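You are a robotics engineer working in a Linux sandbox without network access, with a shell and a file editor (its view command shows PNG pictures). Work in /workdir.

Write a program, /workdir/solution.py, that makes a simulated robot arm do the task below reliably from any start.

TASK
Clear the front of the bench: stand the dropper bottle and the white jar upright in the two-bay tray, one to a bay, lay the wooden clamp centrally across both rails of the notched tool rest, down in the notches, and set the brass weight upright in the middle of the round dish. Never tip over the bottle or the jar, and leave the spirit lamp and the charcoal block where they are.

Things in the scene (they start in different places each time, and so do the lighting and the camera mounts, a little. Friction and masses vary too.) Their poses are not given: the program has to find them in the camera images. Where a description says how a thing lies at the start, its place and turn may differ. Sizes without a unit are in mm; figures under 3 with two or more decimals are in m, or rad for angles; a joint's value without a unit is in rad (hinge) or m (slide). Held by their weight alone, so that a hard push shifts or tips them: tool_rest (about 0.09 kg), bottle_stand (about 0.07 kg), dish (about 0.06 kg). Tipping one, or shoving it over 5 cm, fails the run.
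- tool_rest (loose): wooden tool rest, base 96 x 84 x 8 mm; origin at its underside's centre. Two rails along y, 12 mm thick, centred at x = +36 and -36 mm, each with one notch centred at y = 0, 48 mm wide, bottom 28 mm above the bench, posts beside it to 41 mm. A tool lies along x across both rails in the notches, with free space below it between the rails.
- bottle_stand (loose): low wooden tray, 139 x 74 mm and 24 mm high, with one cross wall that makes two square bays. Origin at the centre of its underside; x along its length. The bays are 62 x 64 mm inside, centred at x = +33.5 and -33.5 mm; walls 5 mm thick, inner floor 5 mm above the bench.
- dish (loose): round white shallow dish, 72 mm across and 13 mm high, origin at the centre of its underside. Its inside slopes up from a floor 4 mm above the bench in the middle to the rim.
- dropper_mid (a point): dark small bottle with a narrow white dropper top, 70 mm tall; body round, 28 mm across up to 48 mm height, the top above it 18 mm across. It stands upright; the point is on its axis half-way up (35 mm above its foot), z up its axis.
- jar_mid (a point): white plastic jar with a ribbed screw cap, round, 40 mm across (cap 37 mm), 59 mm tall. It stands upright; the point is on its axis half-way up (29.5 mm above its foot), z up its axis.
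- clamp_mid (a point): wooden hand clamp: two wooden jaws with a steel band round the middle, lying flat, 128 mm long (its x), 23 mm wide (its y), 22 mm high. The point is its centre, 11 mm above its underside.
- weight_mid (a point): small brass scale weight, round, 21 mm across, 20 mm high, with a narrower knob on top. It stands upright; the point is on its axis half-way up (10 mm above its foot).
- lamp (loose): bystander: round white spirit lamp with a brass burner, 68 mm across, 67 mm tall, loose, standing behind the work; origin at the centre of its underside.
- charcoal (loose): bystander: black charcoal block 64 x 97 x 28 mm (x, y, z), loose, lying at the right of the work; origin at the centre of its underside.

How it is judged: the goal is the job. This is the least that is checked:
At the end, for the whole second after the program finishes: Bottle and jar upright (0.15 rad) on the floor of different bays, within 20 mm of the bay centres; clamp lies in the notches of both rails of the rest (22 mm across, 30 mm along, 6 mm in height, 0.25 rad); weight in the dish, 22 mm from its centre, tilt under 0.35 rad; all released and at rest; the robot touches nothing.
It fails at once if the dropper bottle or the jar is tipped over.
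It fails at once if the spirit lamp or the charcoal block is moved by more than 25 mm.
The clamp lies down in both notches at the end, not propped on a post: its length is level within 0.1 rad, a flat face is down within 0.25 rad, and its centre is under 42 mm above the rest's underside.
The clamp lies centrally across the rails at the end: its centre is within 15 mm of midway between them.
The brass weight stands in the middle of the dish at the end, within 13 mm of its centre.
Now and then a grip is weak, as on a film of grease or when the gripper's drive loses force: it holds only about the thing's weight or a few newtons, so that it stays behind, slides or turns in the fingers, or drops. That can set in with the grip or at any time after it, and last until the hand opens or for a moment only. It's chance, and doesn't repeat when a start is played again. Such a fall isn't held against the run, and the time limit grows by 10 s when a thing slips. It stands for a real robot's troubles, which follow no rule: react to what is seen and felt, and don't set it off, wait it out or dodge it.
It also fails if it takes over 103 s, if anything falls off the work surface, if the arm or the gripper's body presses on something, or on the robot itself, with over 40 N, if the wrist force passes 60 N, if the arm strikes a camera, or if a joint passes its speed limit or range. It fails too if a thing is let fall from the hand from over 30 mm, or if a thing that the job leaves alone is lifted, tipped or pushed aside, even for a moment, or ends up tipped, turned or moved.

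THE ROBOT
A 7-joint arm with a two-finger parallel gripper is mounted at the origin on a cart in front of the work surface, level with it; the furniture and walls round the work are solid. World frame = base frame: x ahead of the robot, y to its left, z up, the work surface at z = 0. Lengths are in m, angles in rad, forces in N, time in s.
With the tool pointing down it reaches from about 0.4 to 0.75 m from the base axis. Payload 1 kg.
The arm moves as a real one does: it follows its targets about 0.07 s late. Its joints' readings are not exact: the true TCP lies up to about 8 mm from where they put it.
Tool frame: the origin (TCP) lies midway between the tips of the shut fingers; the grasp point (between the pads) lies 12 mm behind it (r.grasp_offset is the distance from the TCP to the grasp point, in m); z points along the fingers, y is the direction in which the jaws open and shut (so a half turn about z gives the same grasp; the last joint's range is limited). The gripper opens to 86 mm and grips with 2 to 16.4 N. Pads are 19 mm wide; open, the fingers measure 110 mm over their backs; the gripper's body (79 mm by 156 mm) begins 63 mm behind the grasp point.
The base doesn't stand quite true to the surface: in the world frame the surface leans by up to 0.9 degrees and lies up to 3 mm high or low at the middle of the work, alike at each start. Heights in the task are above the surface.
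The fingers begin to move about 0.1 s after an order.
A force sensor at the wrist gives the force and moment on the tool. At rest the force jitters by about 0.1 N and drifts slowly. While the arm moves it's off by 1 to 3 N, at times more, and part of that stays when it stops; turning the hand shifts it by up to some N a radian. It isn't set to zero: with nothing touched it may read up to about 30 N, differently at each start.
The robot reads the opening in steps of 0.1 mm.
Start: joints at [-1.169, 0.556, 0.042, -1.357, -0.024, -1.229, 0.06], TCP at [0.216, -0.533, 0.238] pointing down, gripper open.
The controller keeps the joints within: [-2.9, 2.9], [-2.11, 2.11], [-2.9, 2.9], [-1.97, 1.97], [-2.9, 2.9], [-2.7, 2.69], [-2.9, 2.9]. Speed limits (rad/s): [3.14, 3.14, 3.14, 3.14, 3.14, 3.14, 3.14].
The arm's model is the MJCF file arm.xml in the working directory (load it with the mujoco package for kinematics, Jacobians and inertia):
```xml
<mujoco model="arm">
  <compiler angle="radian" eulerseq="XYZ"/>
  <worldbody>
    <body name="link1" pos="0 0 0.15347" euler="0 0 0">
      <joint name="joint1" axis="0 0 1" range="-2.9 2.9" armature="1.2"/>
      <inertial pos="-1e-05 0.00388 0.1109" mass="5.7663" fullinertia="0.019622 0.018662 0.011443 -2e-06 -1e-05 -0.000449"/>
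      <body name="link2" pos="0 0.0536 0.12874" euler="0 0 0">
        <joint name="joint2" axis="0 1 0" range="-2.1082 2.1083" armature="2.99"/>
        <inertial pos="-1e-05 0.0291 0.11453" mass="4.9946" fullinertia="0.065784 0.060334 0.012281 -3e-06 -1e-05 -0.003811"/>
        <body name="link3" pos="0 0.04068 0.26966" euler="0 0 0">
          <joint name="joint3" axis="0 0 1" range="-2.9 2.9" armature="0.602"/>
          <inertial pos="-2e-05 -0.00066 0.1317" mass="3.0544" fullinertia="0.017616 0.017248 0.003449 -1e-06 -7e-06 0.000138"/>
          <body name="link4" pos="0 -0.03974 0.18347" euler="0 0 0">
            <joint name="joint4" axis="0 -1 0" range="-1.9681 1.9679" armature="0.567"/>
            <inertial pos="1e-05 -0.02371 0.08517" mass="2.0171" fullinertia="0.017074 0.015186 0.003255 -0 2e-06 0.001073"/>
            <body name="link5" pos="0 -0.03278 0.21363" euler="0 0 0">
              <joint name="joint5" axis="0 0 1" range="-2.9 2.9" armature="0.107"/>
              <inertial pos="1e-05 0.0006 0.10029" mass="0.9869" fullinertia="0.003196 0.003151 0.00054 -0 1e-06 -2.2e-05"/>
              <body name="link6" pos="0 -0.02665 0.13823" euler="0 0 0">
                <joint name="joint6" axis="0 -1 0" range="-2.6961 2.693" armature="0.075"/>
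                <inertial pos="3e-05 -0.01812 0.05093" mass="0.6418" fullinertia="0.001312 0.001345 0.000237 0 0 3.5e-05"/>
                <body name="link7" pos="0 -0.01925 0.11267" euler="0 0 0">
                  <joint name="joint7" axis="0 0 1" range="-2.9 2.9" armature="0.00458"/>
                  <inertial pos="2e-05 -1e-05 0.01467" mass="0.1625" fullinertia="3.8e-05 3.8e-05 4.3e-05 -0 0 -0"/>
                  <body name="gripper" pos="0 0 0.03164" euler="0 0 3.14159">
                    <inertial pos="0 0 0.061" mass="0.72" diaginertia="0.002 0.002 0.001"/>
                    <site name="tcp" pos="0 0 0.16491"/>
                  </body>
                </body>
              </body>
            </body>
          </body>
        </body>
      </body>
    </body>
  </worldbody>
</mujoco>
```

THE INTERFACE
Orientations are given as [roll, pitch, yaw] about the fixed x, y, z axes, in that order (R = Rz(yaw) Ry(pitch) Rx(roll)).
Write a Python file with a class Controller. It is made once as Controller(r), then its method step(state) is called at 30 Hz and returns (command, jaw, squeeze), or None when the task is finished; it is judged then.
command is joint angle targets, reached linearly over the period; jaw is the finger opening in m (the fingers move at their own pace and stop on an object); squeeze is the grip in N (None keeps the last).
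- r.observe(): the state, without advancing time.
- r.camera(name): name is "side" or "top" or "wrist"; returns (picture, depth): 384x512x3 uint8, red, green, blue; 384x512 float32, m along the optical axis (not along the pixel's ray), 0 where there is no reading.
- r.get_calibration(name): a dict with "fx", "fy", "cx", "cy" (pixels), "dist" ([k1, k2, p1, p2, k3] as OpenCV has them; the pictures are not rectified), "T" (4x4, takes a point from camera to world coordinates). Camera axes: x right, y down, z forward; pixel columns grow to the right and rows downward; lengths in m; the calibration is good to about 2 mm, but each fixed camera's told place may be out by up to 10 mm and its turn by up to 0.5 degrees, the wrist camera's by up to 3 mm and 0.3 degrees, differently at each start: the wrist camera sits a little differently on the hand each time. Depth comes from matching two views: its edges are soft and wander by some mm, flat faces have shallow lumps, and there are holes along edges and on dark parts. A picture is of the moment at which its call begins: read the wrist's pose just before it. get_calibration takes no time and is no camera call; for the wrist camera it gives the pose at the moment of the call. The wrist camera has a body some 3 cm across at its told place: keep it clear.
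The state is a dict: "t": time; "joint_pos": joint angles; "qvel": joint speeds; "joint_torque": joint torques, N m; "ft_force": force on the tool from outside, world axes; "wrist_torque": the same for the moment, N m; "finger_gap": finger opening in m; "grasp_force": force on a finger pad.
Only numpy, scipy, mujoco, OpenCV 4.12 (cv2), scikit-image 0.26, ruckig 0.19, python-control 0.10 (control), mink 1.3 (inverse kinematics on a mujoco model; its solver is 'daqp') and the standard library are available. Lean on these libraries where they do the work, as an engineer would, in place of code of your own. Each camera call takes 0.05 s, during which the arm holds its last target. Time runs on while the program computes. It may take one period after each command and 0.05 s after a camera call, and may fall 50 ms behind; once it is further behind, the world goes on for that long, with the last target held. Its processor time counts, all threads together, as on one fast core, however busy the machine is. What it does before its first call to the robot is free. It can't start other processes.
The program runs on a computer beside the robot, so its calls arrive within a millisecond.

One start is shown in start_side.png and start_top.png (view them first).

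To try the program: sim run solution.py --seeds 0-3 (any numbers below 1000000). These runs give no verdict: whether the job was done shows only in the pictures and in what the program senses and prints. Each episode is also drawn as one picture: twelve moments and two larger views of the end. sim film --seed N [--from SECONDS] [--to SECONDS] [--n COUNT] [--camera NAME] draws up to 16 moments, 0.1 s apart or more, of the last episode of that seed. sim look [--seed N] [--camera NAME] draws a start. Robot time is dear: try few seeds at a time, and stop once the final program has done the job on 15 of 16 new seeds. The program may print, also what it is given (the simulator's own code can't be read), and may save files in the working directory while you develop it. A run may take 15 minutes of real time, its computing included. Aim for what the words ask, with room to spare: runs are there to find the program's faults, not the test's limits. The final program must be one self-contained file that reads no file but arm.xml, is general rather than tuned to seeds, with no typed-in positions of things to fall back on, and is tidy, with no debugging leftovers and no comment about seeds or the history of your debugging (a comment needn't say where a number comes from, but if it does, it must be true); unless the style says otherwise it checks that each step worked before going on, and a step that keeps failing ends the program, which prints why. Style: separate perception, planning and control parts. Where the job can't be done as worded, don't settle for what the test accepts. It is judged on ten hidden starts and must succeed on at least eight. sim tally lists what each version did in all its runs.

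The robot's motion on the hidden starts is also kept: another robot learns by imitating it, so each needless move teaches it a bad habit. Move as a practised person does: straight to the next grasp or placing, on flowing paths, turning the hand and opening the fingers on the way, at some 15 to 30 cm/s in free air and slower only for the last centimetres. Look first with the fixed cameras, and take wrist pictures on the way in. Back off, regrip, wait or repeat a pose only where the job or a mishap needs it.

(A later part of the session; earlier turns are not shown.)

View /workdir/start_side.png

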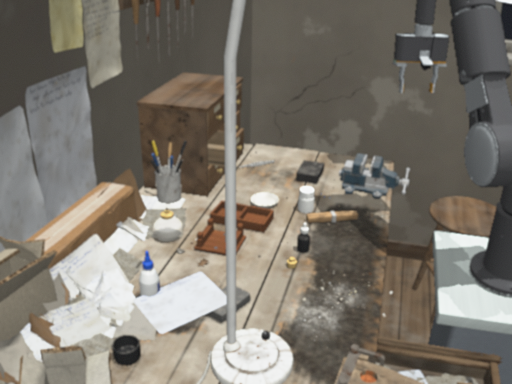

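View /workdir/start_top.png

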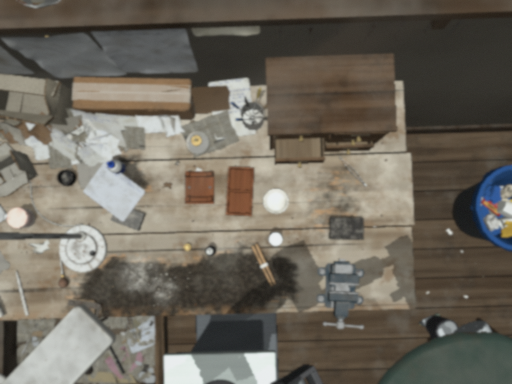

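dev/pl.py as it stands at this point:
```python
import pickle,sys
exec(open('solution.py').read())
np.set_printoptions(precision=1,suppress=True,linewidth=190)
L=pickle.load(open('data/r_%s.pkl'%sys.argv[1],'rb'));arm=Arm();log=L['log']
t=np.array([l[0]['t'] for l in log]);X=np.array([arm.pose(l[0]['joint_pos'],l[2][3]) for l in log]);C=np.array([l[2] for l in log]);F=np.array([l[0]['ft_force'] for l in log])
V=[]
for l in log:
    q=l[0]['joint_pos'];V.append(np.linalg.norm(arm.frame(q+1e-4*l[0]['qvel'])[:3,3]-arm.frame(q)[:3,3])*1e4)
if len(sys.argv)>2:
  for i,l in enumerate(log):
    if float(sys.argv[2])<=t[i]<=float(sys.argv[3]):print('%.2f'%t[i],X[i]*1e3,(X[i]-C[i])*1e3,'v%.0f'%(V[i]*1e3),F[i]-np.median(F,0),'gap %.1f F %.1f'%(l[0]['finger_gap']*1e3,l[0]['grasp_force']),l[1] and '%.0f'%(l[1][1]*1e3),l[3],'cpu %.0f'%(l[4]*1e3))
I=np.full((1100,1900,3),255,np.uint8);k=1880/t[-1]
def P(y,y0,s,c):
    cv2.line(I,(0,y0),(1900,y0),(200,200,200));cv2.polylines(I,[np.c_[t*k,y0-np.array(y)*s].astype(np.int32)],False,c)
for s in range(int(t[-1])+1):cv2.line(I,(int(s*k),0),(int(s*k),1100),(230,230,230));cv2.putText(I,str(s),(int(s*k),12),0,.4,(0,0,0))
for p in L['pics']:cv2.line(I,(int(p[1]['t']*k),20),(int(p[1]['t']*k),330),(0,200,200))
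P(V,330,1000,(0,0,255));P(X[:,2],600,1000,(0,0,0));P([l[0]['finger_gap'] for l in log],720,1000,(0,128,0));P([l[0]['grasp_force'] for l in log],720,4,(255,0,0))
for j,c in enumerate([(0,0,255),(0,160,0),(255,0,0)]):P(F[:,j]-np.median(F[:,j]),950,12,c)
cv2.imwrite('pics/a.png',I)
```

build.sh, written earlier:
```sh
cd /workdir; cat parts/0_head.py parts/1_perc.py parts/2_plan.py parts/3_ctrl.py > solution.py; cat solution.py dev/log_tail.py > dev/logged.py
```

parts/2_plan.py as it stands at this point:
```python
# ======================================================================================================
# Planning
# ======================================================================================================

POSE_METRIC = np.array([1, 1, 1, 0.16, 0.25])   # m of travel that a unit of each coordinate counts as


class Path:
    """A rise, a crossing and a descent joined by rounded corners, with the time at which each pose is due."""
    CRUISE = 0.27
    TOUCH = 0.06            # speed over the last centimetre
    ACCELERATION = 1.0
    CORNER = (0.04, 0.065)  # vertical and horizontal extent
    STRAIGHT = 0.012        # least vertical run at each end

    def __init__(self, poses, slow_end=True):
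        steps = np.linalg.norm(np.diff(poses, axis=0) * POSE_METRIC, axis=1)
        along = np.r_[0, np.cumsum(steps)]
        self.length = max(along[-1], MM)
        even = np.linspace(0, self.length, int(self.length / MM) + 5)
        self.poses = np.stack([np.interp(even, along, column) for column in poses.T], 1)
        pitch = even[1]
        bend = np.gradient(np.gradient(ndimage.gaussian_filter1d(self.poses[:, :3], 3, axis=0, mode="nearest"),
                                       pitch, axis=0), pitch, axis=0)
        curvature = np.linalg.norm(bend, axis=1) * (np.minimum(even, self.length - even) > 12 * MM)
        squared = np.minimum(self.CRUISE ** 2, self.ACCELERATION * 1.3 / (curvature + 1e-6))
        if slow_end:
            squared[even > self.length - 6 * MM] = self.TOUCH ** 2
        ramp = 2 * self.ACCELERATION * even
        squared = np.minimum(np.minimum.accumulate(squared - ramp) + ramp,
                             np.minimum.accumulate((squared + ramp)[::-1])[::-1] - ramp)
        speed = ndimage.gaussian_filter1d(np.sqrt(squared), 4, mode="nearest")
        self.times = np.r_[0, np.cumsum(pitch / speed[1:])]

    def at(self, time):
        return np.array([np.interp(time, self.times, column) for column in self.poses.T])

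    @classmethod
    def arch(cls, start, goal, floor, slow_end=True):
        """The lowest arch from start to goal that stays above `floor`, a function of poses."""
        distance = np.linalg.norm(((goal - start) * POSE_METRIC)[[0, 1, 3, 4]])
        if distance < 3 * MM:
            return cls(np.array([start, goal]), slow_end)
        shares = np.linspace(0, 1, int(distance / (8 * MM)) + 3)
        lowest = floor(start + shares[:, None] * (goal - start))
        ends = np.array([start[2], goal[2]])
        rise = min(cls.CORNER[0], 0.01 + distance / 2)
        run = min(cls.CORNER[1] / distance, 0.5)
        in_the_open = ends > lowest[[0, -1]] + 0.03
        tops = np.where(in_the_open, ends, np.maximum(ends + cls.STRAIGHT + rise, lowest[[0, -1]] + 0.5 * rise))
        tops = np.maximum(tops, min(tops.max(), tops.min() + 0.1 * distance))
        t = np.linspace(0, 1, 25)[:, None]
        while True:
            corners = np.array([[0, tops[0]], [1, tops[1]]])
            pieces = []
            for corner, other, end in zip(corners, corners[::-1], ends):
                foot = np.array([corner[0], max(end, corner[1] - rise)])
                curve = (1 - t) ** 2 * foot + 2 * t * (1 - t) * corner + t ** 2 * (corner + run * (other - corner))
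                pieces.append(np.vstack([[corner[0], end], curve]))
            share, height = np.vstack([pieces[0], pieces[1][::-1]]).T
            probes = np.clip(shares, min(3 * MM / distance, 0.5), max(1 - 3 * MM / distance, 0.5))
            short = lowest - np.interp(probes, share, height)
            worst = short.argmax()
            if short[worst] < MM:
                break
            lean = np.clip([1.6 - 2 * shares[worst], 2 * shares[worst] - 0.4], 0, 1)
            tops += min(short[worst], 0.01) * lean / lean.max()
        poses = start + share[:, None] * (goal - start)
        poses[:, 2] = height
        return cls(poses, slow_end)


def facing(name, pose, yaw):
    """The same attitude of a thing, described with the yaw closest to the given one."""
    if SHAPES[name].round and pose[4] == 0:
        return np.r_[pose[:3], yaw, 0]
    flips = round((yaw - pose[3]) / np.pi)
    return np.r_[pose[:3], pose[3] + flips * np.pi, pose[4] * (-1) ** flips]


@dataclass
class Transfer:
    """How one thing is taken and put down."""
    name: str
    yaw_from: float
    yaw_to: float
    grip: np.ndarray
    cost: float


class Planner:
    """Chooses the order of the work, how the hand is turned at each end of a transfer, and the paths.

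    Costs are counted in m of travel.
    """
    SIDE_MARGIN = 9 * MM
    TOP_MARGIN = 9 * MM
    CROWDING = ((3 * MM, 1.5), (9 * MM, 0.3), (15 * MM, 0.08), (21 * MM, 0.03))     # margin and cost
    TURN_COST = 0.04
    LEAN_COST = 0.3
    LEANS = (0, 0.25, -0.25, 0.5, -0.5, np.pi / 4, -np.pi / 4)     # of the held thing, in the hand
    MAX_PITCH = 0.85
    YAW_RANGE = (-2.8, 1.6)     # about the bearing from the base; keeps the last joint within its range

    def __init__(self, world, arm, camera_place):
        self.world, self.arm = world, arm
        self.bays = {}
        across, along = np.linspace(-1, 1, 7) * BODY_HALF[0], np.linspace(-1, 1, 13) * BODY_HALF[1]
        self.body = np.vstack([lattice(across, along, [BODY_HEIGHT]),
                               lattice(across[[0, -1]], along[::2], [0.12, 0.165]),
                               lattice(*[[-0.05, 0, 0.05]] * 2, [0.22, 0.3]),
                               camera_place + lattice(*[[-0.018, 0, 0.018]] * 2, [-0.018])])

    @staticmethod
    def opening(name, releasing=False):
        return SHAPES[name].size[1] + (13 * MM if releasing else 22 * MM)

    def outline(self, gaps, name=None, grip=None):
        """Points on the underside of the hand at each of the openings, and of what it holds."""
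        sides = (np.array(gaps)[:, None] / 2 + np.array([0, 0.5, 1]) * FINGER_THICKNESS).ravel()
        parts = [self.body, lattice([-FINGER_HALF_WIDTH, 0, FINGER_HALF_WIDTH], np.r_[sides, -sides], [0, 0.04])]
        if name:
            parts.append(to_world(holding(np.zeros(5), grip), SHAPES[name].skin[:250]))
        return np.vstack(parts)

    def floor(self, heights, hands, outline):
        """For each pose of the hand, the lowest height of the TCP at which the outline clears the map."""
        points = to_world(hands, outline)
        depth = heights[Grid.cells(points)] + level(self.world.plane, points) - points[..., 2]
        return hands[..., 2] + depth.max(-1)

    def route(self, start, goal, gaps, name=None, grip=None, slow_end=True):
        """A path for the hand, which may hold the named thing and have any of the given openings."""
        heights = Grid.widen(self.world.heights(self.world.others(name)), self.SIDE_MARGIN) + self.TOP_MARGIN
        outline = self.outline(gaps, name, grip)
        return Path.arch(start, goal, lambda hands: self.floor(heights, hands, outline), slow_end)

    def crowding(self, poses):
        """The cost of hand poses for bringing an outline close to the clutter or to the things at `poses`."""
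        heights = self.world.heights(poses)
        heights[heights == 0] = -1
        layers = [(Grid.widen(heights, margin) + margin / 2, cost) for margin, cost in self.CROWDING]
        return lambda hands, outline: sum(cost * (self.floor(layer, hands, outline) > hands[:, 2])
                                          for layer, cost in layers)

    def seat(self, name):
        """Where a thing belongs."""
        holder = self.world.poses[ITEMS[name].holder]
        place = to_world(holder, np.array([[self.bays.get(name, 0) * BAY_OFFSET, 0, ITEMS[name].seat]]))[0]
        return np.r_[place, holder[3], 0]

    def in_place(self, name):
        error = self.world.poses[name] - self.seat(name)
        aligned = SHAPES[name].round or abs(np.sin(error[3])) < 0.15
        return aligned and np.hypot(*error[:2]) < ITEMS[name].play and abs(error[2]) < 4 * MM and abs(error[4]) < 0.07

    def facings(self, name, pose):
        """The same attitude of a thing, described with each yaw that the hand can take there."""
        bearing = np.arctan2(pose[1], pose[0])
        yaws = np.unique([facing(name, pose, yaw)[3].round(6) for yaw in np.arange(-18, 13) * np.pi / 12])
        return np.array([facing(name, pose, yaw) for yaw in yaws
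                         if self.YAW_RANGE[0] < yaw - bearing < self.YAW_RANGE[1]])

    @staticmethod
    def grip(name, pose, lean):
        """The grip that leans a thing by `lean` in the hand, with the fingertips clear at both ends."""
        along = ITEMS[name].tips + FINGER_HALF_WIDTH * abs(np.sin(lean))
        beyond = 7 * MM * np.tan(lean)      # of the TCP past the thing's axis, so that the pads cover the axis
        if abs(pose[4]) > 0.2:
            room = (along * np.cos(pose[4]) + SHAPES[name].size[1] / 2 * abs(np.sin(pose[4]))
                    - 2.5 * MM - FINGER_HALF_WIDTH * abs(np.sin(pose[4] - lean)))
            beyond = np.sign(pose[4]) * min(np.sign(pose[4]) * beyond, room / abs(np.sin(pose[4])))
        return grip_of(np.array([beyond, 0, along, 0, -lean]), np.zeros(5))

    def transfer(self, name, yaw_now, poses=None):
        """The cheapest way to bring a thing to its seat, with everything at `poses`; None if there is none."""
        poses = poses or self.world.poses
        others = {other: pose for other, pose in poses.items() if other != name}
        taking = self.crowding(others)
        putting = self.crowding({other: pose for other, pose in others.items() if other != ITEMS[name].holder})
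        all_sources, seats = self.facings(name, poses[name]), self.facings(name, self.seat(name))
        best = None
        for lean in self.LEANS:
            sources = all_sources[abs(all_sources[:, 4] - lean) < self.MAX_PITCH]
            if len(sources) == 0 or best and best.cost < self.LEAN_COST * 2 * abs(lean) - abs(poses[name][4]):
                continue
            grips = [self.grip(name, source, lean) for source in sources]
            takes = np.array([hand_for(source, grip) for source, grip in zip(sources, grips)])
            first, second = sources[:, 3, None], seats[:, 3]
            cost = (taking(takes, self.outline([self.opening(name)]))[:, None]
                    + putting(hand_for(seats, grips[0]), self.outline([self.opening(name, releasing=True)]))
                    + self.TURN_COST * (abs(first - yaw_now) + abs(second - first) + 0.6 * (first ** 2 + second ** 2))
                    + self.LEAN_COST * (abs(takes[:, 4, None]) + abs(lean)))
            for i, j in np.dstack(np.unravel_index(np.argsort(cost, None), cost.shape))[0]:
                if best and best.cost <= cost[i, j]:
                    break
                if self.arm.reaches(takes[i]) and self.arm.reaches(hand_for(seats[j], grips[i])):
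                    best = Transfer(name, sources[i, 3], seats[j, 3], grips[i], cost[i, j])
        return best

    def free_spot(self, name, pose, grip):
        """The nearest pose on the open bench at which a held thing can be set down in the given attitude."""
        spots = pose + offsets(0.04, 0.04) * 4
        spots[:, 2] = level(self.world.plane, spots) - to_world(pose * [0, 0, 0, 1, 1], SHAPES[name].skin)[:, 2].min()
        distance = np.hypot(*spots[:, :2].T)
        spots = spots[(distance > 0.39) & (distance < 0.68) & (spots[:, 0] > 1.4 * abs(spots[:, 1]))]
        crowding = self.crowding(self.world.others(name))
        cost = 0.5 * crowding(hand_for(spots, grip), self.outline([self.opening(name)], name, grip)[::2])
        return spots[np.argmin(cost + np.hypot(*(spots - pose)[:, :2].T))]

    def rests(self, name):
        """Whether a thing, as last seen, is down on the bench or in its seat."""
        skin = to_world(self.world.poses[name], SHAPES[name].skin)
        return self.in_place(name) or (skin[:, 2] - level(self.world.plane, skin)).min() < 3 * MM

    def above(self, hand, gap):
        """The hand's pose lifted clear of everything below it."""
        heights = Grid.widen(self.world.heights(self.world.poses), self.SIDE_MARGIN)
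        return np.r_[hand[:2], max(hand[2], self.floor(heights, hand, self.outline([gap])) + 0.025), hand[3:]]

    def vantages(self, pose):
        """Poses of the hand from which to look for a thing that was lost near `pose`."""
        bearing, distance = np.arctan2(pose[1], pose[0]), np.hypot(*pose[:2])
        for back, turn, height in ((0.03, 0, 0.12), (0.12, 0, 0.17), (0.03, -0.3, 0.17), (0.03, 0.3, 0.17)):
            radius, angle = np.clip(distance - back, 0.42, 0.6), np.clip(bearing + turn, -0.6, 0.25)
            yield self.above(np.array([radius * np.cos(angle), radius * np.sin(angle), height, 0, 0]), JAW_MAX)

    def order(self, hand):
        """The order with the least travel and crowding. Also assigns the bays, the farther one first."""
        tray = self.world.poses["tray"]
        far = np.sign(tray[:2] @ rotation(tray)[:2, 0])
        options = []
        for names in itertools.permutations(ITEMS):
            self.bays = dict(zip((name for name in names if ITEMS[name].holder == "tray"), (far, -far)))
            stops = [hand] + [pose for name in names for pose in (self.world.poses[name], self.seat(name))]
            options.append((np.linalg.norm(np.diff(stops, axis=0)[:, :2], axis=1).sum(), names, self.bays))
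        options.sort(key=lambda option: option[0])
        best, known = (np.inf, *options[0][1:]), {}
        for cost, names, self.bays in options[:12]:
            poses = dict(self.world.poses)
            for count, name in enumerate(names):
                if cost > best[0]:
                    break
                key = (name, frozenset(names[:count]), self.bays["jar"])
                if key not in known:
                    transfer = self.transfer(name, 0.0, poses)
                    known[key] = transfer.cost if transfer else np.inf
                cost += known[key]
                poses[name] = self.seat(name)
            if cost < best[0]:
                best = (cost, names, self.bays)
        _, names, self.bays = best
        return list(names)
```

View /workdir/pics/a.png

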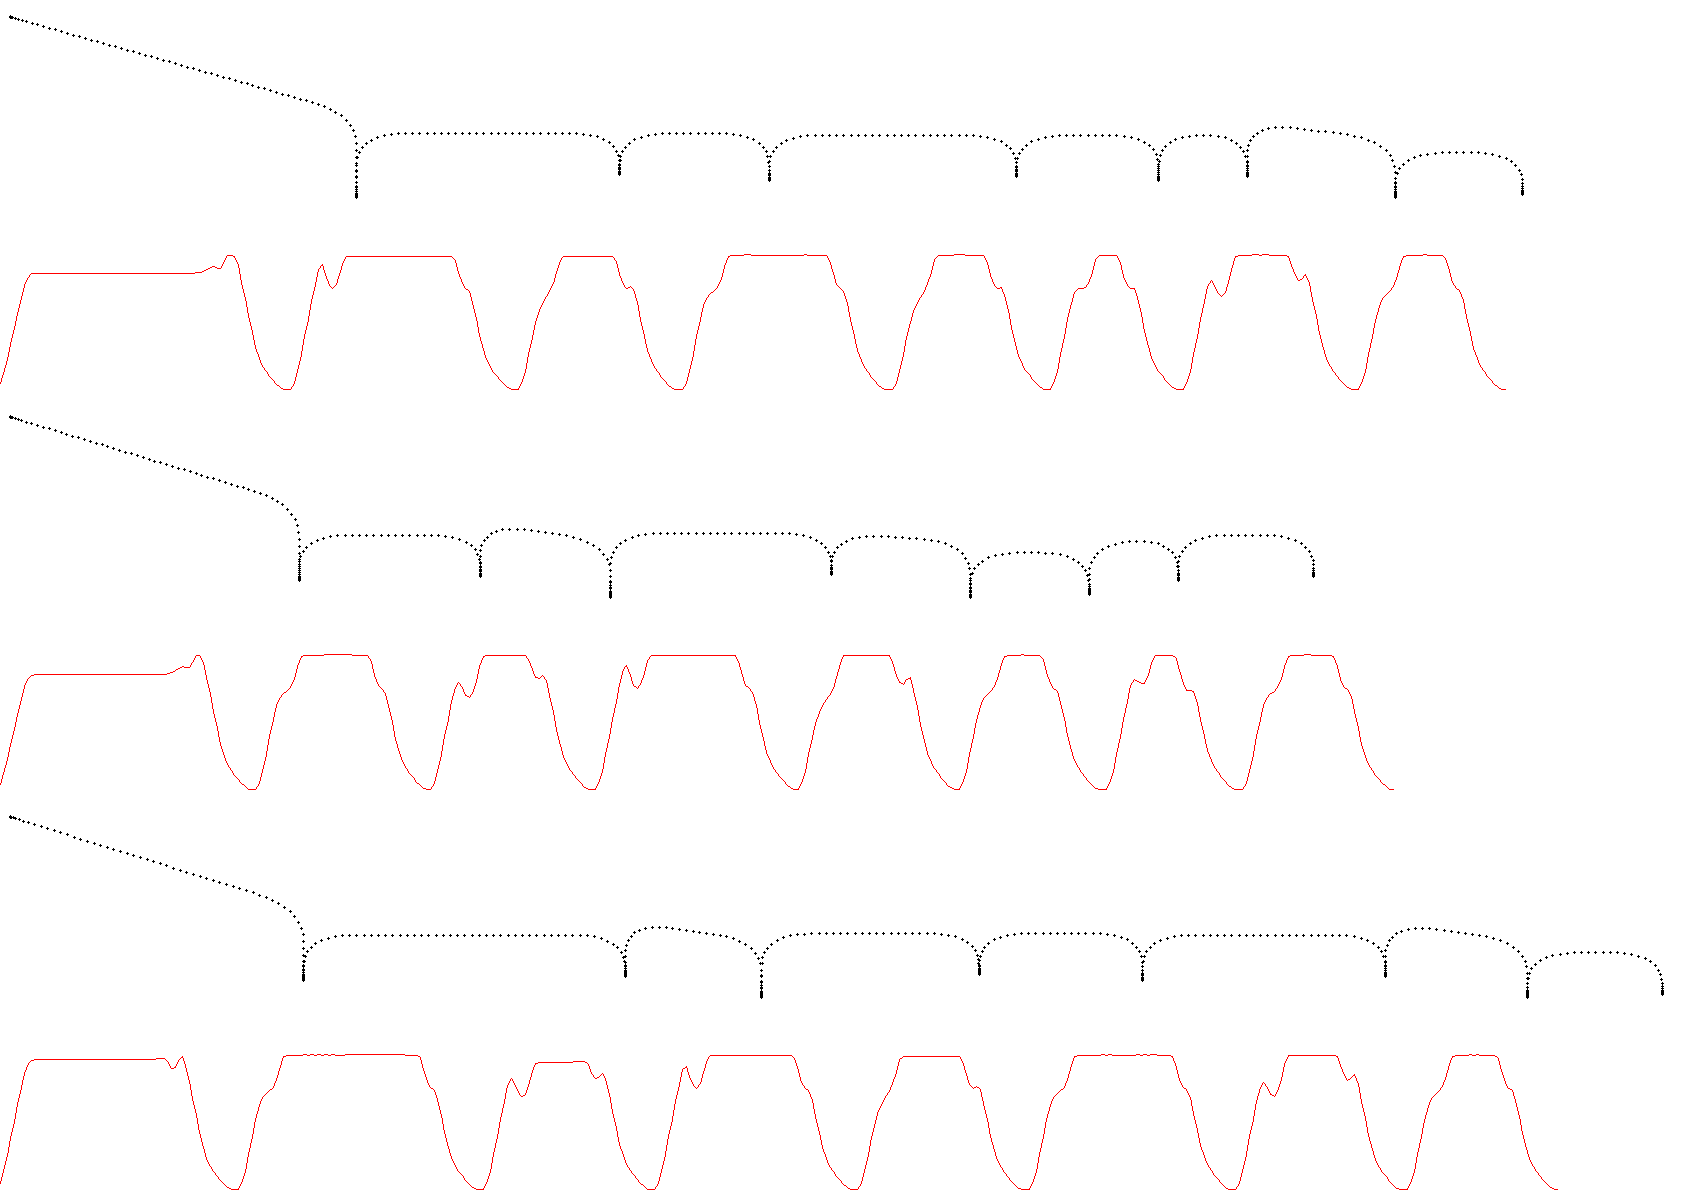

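```bash
cd /workdir; python - <<'E'
f='parts/2_plan.py';s=open(f).read()
s=s.replace('''        ramp = 2 * self''','''        middle = np.argmin(abs(np.linalg.norm(self.poses[:, :2] - (poses[0, :2] + poses[-1, :2]) / 2, axis=1)))
        squared[middle::-1] = np.minimum.accumulate(squared[middle::-1])    # no spurts before or after a corner
        squared[middle:] = np.minimum.accumulate(squared[middle:])
        ramp = 2 * self''').replace("np.argmin(abs(np.linalg.norm(self.poses[:, :2] - (poses[0, :2] + poses[-1, :2]) / 2, axis=1)))","np.argmin(np.linalg.norm((self.poses - (poses[0] + poses[-1]) / 2)[:, :2], axis=1))")
open(f,'w').write(s)
E
sh dev/build.sh; sim run dev/logged.py --seeds 0-3
```

```text
seed 0: ran (19.86 s, 0.26 s of it while the program computed)
  peaks (forces smoothed over 0.04 s; joint_speed as a share of its limit): {'wrist_N': 6.97, 'joint_speed': 0.61}
  printed:
      3.2 held jar d 1.5 -0.2 0.8 0.0 -18.8 gap 39.3 F 15.0
      4.8 held jar d 1.6 -0.1 0.8 0.0 -19.7 gap 39.3 F 15.0
      5.7 placed jar 0.9 -0.9 1.4 -650.2 0.0
      8.0 held clamp d 0.5 0.6 0.2 0.0 -4.5 gap 22.9 F 15.0
      9.2 held clamp d 0.4 0.5 0.1 0.0 -5.7 gap 22.9 F 15.0
      9.9 placed clamp 0.8 1.4 -1.2 -15.2 -15.7
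      12.3 held bottle d 1.2 -0.3 -0.4 0.0 -16.4 gap 27.7 F 15.0
      13.5 held bottle d 1.2 -0.2 -0.5 0.0 -13.6 gap 27.7 F 15.0
      14.2 placed bottle 1.4 -0.7 0.2 -341.8 0.0
      16.6 held weight d 0.2 -0.3 0.7 0.0 21.0 gap 19.8 F 15.0
      17.2 held weight d 0.2 -0.2 0.6 0.0 20.4 gap 19.8 F 15.0
      17.8 placed weight 1.3 -0.2 3.3 -259.7 0.0
      18.4 placed weight 0.9 0.5 3.1 -259.7 0.0
    Done: all four things were seen in their places.
    log 14677219
seed 1: ran (19.17 s, 0.29 s of it while the program computed)
  peaks (forces smoothed over 0.04 s; joint_speed as a share of its limit): {'wrist_N': 6.26, 'joint_speed': 0.63}
  printed:
      3.8 held clamp d -0.3 0.9 -0.3 0.0 -3.6 gap 22.9 F 15.0
      5.2 held clamp d -0.2 0.9 -0.3 0.0 -2.1 gap 22.9 F 15.0
      5.8 placed clamp -1.8 0.8 -1.3 5.8 -10.2
      8.2 held bottle d 0.8 -0.4 -0.2 0.0 -6.7 gap 27.6 F 15.0
      9.4 held bottle d 0.8 -0.2 -0.4 0.0 -3.9 gap 27.6 F 15.0
      10.0 placed bottle 0.9 0.5 0.3 296.7 0.0
      12.3 held jar d 1.0 -0.1 0.2 0.0 -16.3 gap 39.3 F 15.0
      12.8 held jar d 1.1 -0.2 0.2 0.0 -18.0 gap 39.3 F 15.0
      13.5 placed jar 0.8 0.1 0.8 289.6 0.0
      15.9 held weight d 0.5 0.2 0.3 0.0 -6.5 gap 19.8 F 15.0
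      16.6 held weight d 0.5 0.1 0.3 0.0 -1.9 gap 19.8 F 15.0
      17.1 placed weight 1.3 -0.3 3.2 262.1 0.0
      17.7 placed weight 1.4 -0.5 3.3 262.1 0.0
    Done: all four things were seen in their places.
    log 14677117
seed 2: ran (18.6 s, 0.38 s of it while the program computed)
  peaks (forces smoothed over 0.04 s; joint_speed as a share of its limit): {'wrist_N': 9.21, 'joint_speed': 0.65}
  printed:
      3.4 held clamp d 1.9 0.8 0.0 0.0 -5.8 gap 22.9 F 15.0
      4.2 held clamp d 1.5 0.5 -0.1 0.0 -5.7 gap 22.9 F 15.0
      5.1 placed clamp 2.8 1.6 -1.6 -3.2 -15.1
      7.2 held weight d 0.5 -0.4 0.2 0.0 -10.4 gap 19.8 F 15.0
      7.9 held weight d -0.0 -0.3 0.3 0.0 25.4 gap 19.8 F 15.0
      8.5 placed weight 0.4 -0.4 3.0 -522.2 0.0
      11.1 held bottle d 0.9 -0.6 -0.6 0.0 -12.9 gap 27.5 F 15.0
      12.0 held bottle d 1.1 -0.5 -0.8 0.0 -13.1 gap 27.5 F 15.0
      12.6 placed bottle -0.2 -0.3 0.2 -363.3 0.0
      15.2 held jar d 0.8 -0.3 0.3 0.0 -12.3 gap 39.3 F 15.0
      15.9 held jar d 0.7 -0.3 0.2 0.0 -11.8 gap 39.3 F 15.0
      16.6 placed jar 0.5 -0.2 1.0 -365.1 0.0
      17.2 placed jar 0.5 -0.1 1.0 -365.3 0.0
    Done: all four things were seen in their places.
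    log 14677142
seed 3: ran (18.24 s, 0.19 s of it while the program computed)
  peaks (forces smoothed over 0.04 s; joint_speed as a share of its limit): {'wrist_N': 8.16, 'joint_speed': 0.65}
  printed:
      3.4 held bottle d 1.2 -0.3 -1.1 0.0 1.4 gap 27.3 F 9.2
      4.3 held bottle d 1.4 -0.4 -0.8 0.0 -4.9 gap 27.3 F 9.2
      5.0 placed bottle 1.1 0.7 0.5 388.8 0.0
      7.3 held clamp d -0.2 0.9 -0.2 0.0 -6.6 gap 22.9 F 15.0
      8.5 held clamp d -0.3 0.9 -0.3 0.0 -4.2 gap 22.9 F 15.0
      9.2 placed clamp -1.4 1.5 -1.2 7.3 -12.3
      11.5 held weight d 0.5 -0.3 0.3 0.0 14.5 gap 19.8 F 15.0
      12.1 held weight d 0.7 -0.2 0.3 0.0 -7.7 gap 19.8 F 15.0
      12.7 placed weight 1.5 -0.7 3.2 2.7 0.0
      14.8 held jar d 1.3 -0.2 0.6 0.0 -21.3 gap 39.3 F 15.0
      15.5 held jar d 1.3 -0.2 0.6 0.0 -20.2 gap 39.3 F 15.0
      16.2 placed jar 1.0 0.0 1.0 121.4 0.0
      16.8 placed jar 0.9 -0.1 1.0 117.4 0.0
    Done: all four things were seen in their places.
    log 14677121
seed 0 drawn, picture: /workdir/pics/film_28_0.png
seed 1 drawn, picture: /workdir/pics/film_28_1.png
seed 2 drawn, picture: /workdir/pics/film_28_2.png
seed 3 drawn, picture: /workdir/pics/film_28_3.png
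4 run
```

View /workdir/pics/film_28_2.png

```bash
cd /workdir; python dev/pl.py 14677121 2.6 3.3;python dev/pl.py 14677121 10.5 12.9
```

View /workdir/pics/a.png

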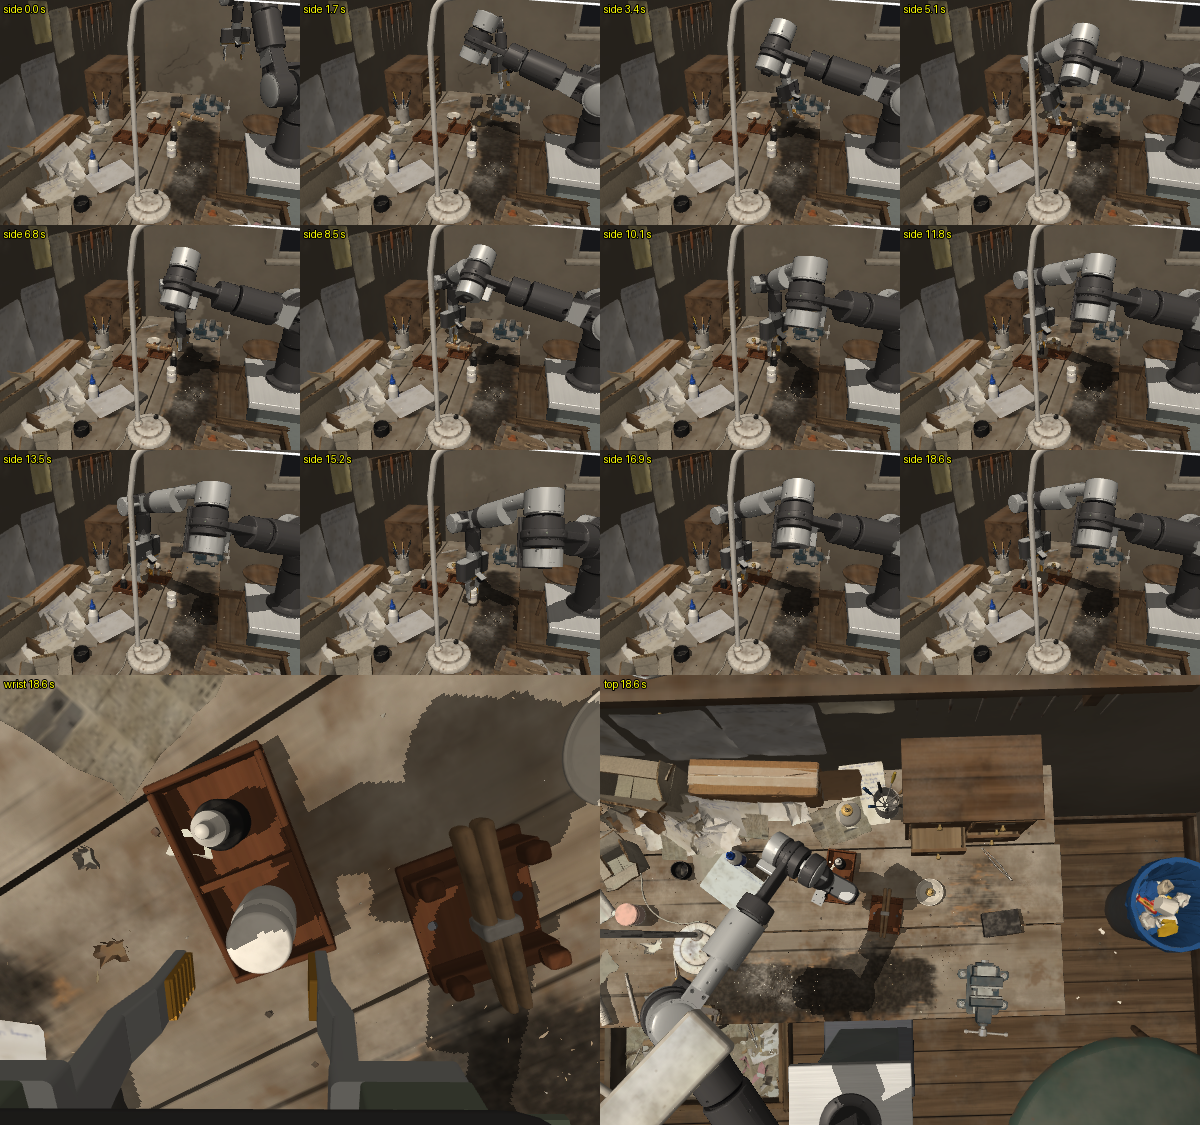

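```text
2.61 [ 371.4 -195.    22.2  265.7    6.5] [-0.5  1.5 -0.2  3.9  6.5] v38 [ 0.   0.1 -0.4] gap 50.0 F 0.0 50 None cpu 0
2.64 [ 371.3 -195.4   21.2  265.2    6.6] [-0.7  1.1 -0.7  3.4  6.6] v28 [ 0.1  0.1 -0.2] gap 50.0 F 0.0 50 None cpu 0
2.67 [ 371.1 -195.6   20.4  264.8    6.7] [-0.8  0.8 -1.3  3.   6.7] v22 [-0.2 -0.  -0.4] gap 50.0 F 0.0 50 None cpu 0
2.71 [ 371.  -195.7   19.8  264.5    6.7] [-0.9  0.7 -1.9  2.7  6.7] v15 [-0.3 -0.1 -0.4] gap 50.0 F 0.0 50 None cpu 0
2.74 [ 370.9 -195.8   19.4  264.1    6.8] [-1.1  0.6 -2.3  2.3  6.8] v9 [-0.1 -0.  -0.4] gap 50.0 F 0.0 50 None cpu 0
2.77 [ 370.8 -196.    19.3  263.8    6.8] [-1.2  0.4 -2.4  2.   6.8] v7 [ 0.  -0.1 -0.1] gap 50.0 F 0.0 0 None cpu 0
2.81 [ 370.7 -196.2   19.4  263.5    6.8] [-1.3  0.3 -2.4  1.7  6.8] v6 [-0.  -0.4 -0.1] gap 50.0 F 0.0 0 None cpu 0
2.84 [ 370.8 -196.2   19.6  263.2    6.1] [-1.2  0.2 -2.1  1.4  6.1] v9 [-0.  -0.2  0.1] gap 50.0 F 0.0 0 None cpu 0
2.88 [ 371.  -196.3   19.9  262.9    5.2] [-1.   0.2 -1.8  1.1  5.2] v13 [-0.  -0.5  0.1] gap 50.0 F 0.0 0 None cpu 0
2.91 [ 371.2 -196.3   20.3  262.9    4.4] [-0.8  0.1 -1.5  1.1  4.4] v9 [-0.2 -0.3 -0.1] gap 47.9 F 0.0 0 None cpu 0
2.94 [ 371.3 -196.3   20.5  262.7    3.5] [-0.6  0.1 -1.2  0.9  3.5] v8 [ 0.  -0.3 -0.1] gap 43.9 F 0.0 0 None cpu 0
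2.98 [ 371.5 -196.3   20.7  262.6    2.9] [-0.5  0.1 -1.   0.8  2.9] v6 [ 0.  -0.2 -0.3] gap 38.7 F 0.0 0 None cpu 0
3.01 [ 371.5 -196.3   20.9  262.4    2.4] [-0.4  0.1 -0.8  0.6  2.4] v6 [-0.  -0.3 -0.2] gap 33.2 F 0.0 0 None cpu 0
3.04 [ 371.6 -196.4   21.1  262.3    1.9] [-0.3  0.  -0.6  0.5  1.9] v6 [ 0.2 -0.7 -0.4] gap 27.5 F 10.2 0 None cpu 0
3.08 [ 371.7 -196.3   21.2  262.1    1.4] [-0.2  0.1 -0.6  0.3  1.4] v2 [-0.1 -0.2 -0.3] gap 27.3 F 15.0 0 bottle cpu 0
3.11 [ 371.7 -196.3   21.2  262.     1.2] [-0.2  0.2 -0.9  0.2  1.2] v3 [ 0.   0.1 -0.7] gap 27.3 F 15.0 0 bottle cpu 0
3.14 [ 371.7 -196.3   21.3  262.     1.1] [-0.2  0.1 -1.7  0.2  1.1] v4 [-0.1 -0.2 -0.5] gap 27.3 F 15.0 0 bottle cpu 0
3.17 [ 371.8 -196.3   21.4  262.     0.8] [-0.2  0.1 -3.4  0.2  0.8] v3 [-0.   0.2 -0.3] gap 27.3 F 15.0 0 bottle cpu 0
3.21 [ 371.9 -196.3   21.5  261.9    0.6] [-0.1  0.1 -6.   0.1  0.6] v2 [-0.  -0.3 -0.5] gap 27.2 F 15.1 0 bottle cpu 0
3.24 [ 371.9 -195.9   21.6  262.     0.1] [-0.1  0.5 -9.4  0.2  0.1] v34 [ 0.1 -1.2 -0.9] gap 27.3 F 10.3 0 bottle cpu 0
3.27 [ 371.8 -194.5   22.3  261.    -1.4] [ -0.2   1.9 -13.1  -0.8  -1.4] v54 [ 0.4  1.  -1.8] gap 27.3 F 9.4 0 bottle cpu 0
10.53 [450.5  31.7  27.6   1.1   1.1] [ 0.6 -0.5 16.8  1.1  1.1] v212 [-0.8  0.6 -1.1] gap 43.0 F 0.0 43 None cpu 0
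10.56 [451.1  32.7  21.4   2.7  -0. ] [ 1.2  0.5 13.7  2.7 -0. ] v168 [ 0.1  1.3 -0.7] gap 43.0 F 0.0 43 None cpu 0
10.59 [451.4  32.6  16.3   3.2  -0.5] [ 1.5  0.5 10.9  3.2 -0.5] v138 [ 0.1  0.1 -0.7] gap 43.0 F 0.0 43 None cpu 0
10.62 [451.3  32.2  12.2   2.8  -0. ] [ 1.4  0.1  8.5  2.8 -0. ] v112 [ 0.  -0.6 -1.5] gap 43.0 F 0.0 43 None cpu 0
10.66 [451.2  31.9   8.9   2.4   0.2] [ 1.2 -0.2  6.6  2.4  0.2] v82 [-0.1 -0.1 -1. ] gap 43.0 F 0.0 43 None cpu 1
10.69 [451.3  31.8   6.6   2.1  -0.3] [ 1.3 -0.3  5.3  2.1 -0.3] v57 [ 0.  -0.3 -0.5] gap 43.0 F 0.0 43 None cpu 0
10.72 [451.3  31.9   5.    2.2  -0.9] [ 1.4 -0.2  4.4  2.2 -0.9] v44 [ 0.5 -0.1 -0.6] gap 43.0 F 0.0 43 None cpu 0
10.76 [451.3  32.1   3.7   2.4  -1.2] [ 1.4 -0.1  3.5  2.4 -1.2] v37 [ 0.1  0.1 -0.5] gap 43.0 F 0.0 43 None cpu 0
10.79 [451.2  32.2   2.5   2.4  -1.1] [ 1.2  0.1  2.5  2.4 -1.1] v33 [-0.2  0.3 -0.2] gap 43.0 F 0.0 43 None cpu 0
10.82 [451.   32.3   1.6   2.1  -0.8] [ 1.   0.1  1.7  2.1 -0.8] v23 [-0.3  0.4 -0. ] gap 43.0 F 0.0 43 None cpu 0
10.86 [450.8  32.2   1.    1.7  -0.7] [ 0.9  0.1  1.2  1.7 -0.7] v11 [0.1 0.3 0. ] gap 43.0 F 0.0 43 None cpu 0
10.89 [450.7  32.1   0.8   1.4  -0.8] [ 0.8 -0.1  0.9  1.4 -0.8] v6 [-0. -0. -0.] gap 43.0 F 0.0 0 None cpu 0
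10.93 [450.6  32.    0.7   1.2  -0.9] [ 0.7 -0.1  0.8  1.2 -0.9] v3 [-0.1  0.1  0.3] gap 43.0 F 0.0 0 None cpu 0
10.96 [450.6  32.    0.7   1.1  -0.9] [ 0.6 -0.1  0.8  1.1 -0.9] v5 [-0.1  0.1  0.3] gap 43.0 F 0.0 0 None cpu 0
10.99 [450.5  32.1   0.6   1.   -0.9] [ 0.6 -0.   0.7  1.  -0.9] v4 [0.1 0.1 0.2] gap 43.0 F 0.0 0 None cpu 0
11.03 [450.4  32.2   0.5   1.   -0.8] [ 0.5  0.1  0.6  1.  -0.8] v3 [0.1 0.1 0.2] gap 40.9 F 0.0 0 None cpu 0
11.06 [450.4  32.2   0.4   0.9  -0.7] [ 0.4  0.1  0.5  0.9 -0.7] v3 [-0.1  0.1  0.4] gap 36.8 F 0.0 0 None cpu 0
11.09 [450.3  32.2   0.4   0.8  -0.7] [ 0.4  0.1  0.5  0.8 -0.7] v2 [0.1 0.1 0.1] gap 31.8 F 0.0 0 None cpu 0
11.12 [450.3  32.2   0.4   0.7  -0.6] [ 0.3  0.1  0.5  0.7 -0.6] v2 [0.2 0.2 0.1] gap 26.2 F 0.0 0 None cpu 0
11.16 [450.2  32.2   0.3   0.6  -0.6] [ 0.3  0.1  0.4  0.6 -0.6] v1 [0.1 0.  0.2] gap 20.3 F 1.9 0 None cpu 0
11.19 [450.2  32.3   0.3   0.6  -0.6] [ 0.3  0.1  0.4  0.6 -0.6] v1 [0.2 0.2 0.5] gap 19.8 F 15.0 0 weight cpu 1
11.22 [450.2  32.3   0.3   0.6  -0.7] [ 0.3  0.1  0.   0.6 -0.7] v1 [0.1 0.  0.5] gap 19.8 F 15.0 0 weight cpu 0
11.26 [450.2  32.3   0.3   0.6  -0.7] [ 0.3  0.1 -0.9  0.6 -0.7] v1 [ 0.2 -0.1  0.5] gap 19.8 F 15.0 0 weight cpu 0
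11.29 [450.2  32.3   0.3   0.5  -0.7] [ 0.3  0.1 -2.7  0.5 -0.7] v0 [0.1 0.1 0.6] gap 19.8 F 15.0 0 weight cpu 0
11.32 [450.2  32.3   0.3   0.5  -0.7] [ 0.3  0.1 -5.3  0.5 -0.7] v1 [ 0.1 -0.1  0.3] gap 19.8 F 15.0 0 weight cpu 0
11.36 [450.   32.5   0.3   0.5   0.1] [ 0.1  0.4 -8.8  0.5  0.1] v33 [ 0.6 -0.7 -0.4] gap 19.8 F 15.0 0 weight cpu 0
11.39 [448.9  33.8   0.8  -0.5   3.6] [ -1.    1.6 -12.8  -0.5   3.6] v57 [ 0.2  0.6 -1.8] gap 19.8 F 15.0 0 weight cpu 0
11.43 [447.7  33.8   2.6  -1.9   6.3] [ -2.2   1.6 -15.   -1.9   6.3] v92 [-0.2  0.7 -2.5] gap 19.8 F 15.0 0 weight cpu 1
11.46 [447.3  32.8   6.4  -3.7   6.3] [ -3.3   1.2 -20.6  -3.7   6.3] v139 [-1.  -0.1 -1.9] gap 19.8 F 15.0 0 weight cpu 0
11.49 [447.5  31.7  11.3  -5.4   4.2] [ -5.8   2.5 -25.2  -5.4   4.3] v156 [-0.2 -0.5 -1.2] gap 19.8 F 15.0 0 weight cpu 14
11.57 [448.6  29.8  24.4  -7.8  -0.2] [ -7.    2.7 -16.5  -7.8  -0.2] v121 [ 0.2 -1.3  0.7] gap 19.8 F 15.0 0 weight cpu 0
11.61 [449.   30.9  28.1  -7.1   1.8] [-10.4   7.3 -17.7  -7.1   1.9] v131 [ 0.   1.2 -1.7] gap 19.8 F 15.0 0 weight cpu 1
11.64 [449.7  30.8  32.5  -4.6   5.6] [-14.6  11.7 -17.6  -4.6   5.7] v162 [-0.9  0.4 -1.6] gap 19.8 F 15.0 0 weight cpu 0
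11.68 [452.4  29.5  37.9  -1.5   5. ] [-17.8  15.7 -15.5  -1.5   5.1] v206 [-1.4  0.  -1.1] gap 19.8 F 15.0 0 weight cpu 0
11.71 [456.8  27.6  43.7   1.5   3. ] [-19.9  19.7 -12.    1.5   3.1] v244 [-1.3  2.3  0.8] gap 19.8 F 15.0 0 weight cpu 0
11.74 [462.5  23.6  48.4   3.8   0.9] [-20.8  21.6  -8.8   3.8   1.1] v260 [-0.3  2.3  0.4] gap 19.8 F 15.0 0 weight cpu 0
11.78 [468.8  18.2  51.3   4.4   0.5] [-21.2  22.2  -6.7   4.4   0.7] v267 [-0.6  0.6  0.1] gap 19.8 F 15.0 0 weight cpu 0
11.81 [475.2  11.9  53.1   2.8   0.7] [-21.4  22.   -5.2   2.8   0.9] v286 [-1.2  1.1 -1.4] gap 19.8 F 15.0 0 weight cpu 0
11.84 [481.9   4.6  54.9   0.   -0.1] [-21.4  20.7  -3.5   0.    0.2] v317 [ 0.2  1.4 -1.9] gap 19.8 F 15.0 0 weight cpu 0
11.88 [488.8  -3.7  57.1  -2.4  -2. ] [-21.2  18.5  -1.2  -2.4  -1.7] v335 [ 0.5  0.1 -0.3] gap 19.8 F 15.0 0 weight cpu 0
11.91 [495.8 -11.4  58.9  -3.7  -4. ] [-20.9  16.8   0.6  -3.7  -3.6] v296 [ 0.9 -1.2  0.6] gap 19.8 F 15.0 0 weight cpu 0
11.94 [502.6 -17.9  59.5  -4.6  -4.5] [-20.7  16.4   1.7  -4.6  -4.1] v272 [0.6 0.5 0.3] gap 19.8 F 15.0 0 weight cpu 0
11.97 [509.1 -23.8  59.   -4.8  -3.8] [-20.8  16.4   2.3  -4.8  -3.4] v260 [-0.   0.1 -1. ] gap 19.8 F 15.0 0 weight cpu 0
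12.01 [515.5 -29.5  58.1  -4.7  -2.6] [-21.   16.7   3.2  -4.7  -2.2] v255 [ 0.3  0.2 -1.6] gap 19.8 F 15.0 0 weight cpu 1
12.04 [521.9 -35.   57.5  -4.7  -1.9] [-19.7  15.7   4.7  -4.7  -1.4] v257 [-0.   0.1 -0.9] gap 19.8 F 15.0 0 weight cpu 0
12.07 [528.2 -40.8  56.8  -4.6  -1.2] [-21.7  17.6   9.8  -4.6  -0.6] v263 [ 0.1 -0.2 -0.3] gap 19.8 F 15.0 0 weight cpu 1
12.11 [534.7 -47.   55.3  -5.3  -2.2] [-21.3  16.9  16.   -5.3  -1.6] v275 [1.  0.2 0.9] gap 19.8 F 15.0 0 weight cpu 20
12.19 [549.  -60.6  47.   -8.8  -5.5] [-9.4  5.3 12.6 -8.8 -4.9] v201 [ 4.6 -0.  -1.4] gap 19.8 F 15.0 0 weight cpu 0
12.22 [548.9 -65.9  44.3 -11.6   0.4] [-11.9   1.9  16.2 -11.6   1. ] v140 [-2.3 -3.8  0.8] gap 19.8 F 15.0 0 weight cpu 0
12.26 [550.8 -67.1  40.8  -9.5   3.3] [-11.2   1.7  18.6  -9.5   3.9] v192 [-3.2  0.1  2.1] gap 19.8 F 15.0 0 weight cpu 0
12.29 [556.6 -68.1  35.3  -6.2  -2.4] [-5.8  1.1 17.9 -6.2 -1.8] v262 [1.3 0.6 1.9] gap 19.8 F 15.0 0 weight cpu 1
12.32 [560.  -69.5  28.2  -4.5  -4.2] [-2.4 -0.3 14.2 -4.5 -3.5] v228 [ 3.3 -0.4  0. ] gap 19.8 F 15.0 0 weight cpu 0
12.36 [559.8 -70.   21.1  -6.2  -0.2] [-2.7 -0.7  9.7 -6.2  0.5] v193 [ 1.2  0.2 -2.4] gap 19.8 F 15.0 0 weight cpu 1
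12.39 [558.6 -70.8  16.   -8.    3.8] [-3.8 -1.5  6.5 -8.   4.4] v121 [-1.2  0.2 -2.2] gap 19.8 F 15.0 0 weight cpu 1
12.43 [559.3 -71.3  13.1  -6.8   3.2] [-3.1 -2.1  5.1 -6.8  3.8] v87 [-1.  -1.  -1.9] gap 19.8 F 15.0 0 weight cpu 0
12.46 [561.6 -71.   11.5  -4.5  -1.2] [-0.9 -1.8  4.6 -4.5 -0.6] v74 [ 0.9 -0.6 -1.2] gap 19.8 F 15.0 0 weight cpu 0
12.49 [562.6 -70.1  10.1  -2.1  -2.9] [ 0.1 -0.9  4.1 -2.1 -2.2] v57 [ 1.3 -0.  -0.3] gap 19.8 F 15.0 0 weight cpu 0
12.53 [562.2 -68.8   8.5  -0.   -1.1] [-0.2  0.4  3.  -0.  -0.5] v67 [-0.3  0.2  0. ] gap 19.8 F 15.0 0 weight cpu 0
12.56 [562.2 -68.8   8.    2.7   0.3] [-0.2  0.4  0.5  2.7  0.9] v17 [-1.   0.7  6.3] gap 19.8 F 15.0 34 None cpu 0
12.59 [562.5 -69.1   8.1   2.2  -1.1] [ 0.   0.1  0.5  2.2 -0.4] v8 [-0.7  0.8  4.2] gap 19.8 F 15.0 34 None cpu 0
12.62 [562.4 -69.6   8.    1.4  -0.8] [ 0.  -0.4  0.4  1.4 -0.2] v16 [-0.6  0.7  6.7] gap 19.8 F 15.0 34 None cpu 0
12.66 [562.4 -69.7   7.9   1.4  -0.6] [ 0.  -0.5  0.4  1.4  0. ] v2 [-0.6  1.2  7.8] gap 19.8 F 15.0 34 None cpu 0
12.69 [562.7 -69.7   7.6   1.1  -2.1] [ 0.2 -0.5  0.   1.1 -1.5] v27 [ 0.4 -0.7  0.6] gap 21.9 F 0.0 34 None cpu 32
12.78 [562.4 -69.6   7.    1.7  -0.7] [-0.1 -0.3 -1.   1.7 -0.1] v25 [ 0.  -0.7  0.9] gap 31.1 F 0.4 34 None cpu 0
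12.81 [562.4 -69.3   7.4   0.6  -0.9] [-0.1 -0.  -1.7  0.6 -0.3] v20 [-0.3  1.1  0.9] gap 32.6 F 0.0 34 None cpu 1
12.84 [562.4 -69.8   7.2   1.1  -0.8] [-0.  -0.6 -3.8  1.1 -0.1] v21 [ 0.4 -0.3  2.6] gap 33.3 F 1.4 34 None cpu 0
12.88 [562.4 -69.6   7.3   1.7  -0.2] [-0.1 -0.4 -6.8  1.7  0.5] v19 [ 0.7 -1.1  1.8] gap 33.6 F 1.0 34 None cpu 0
```

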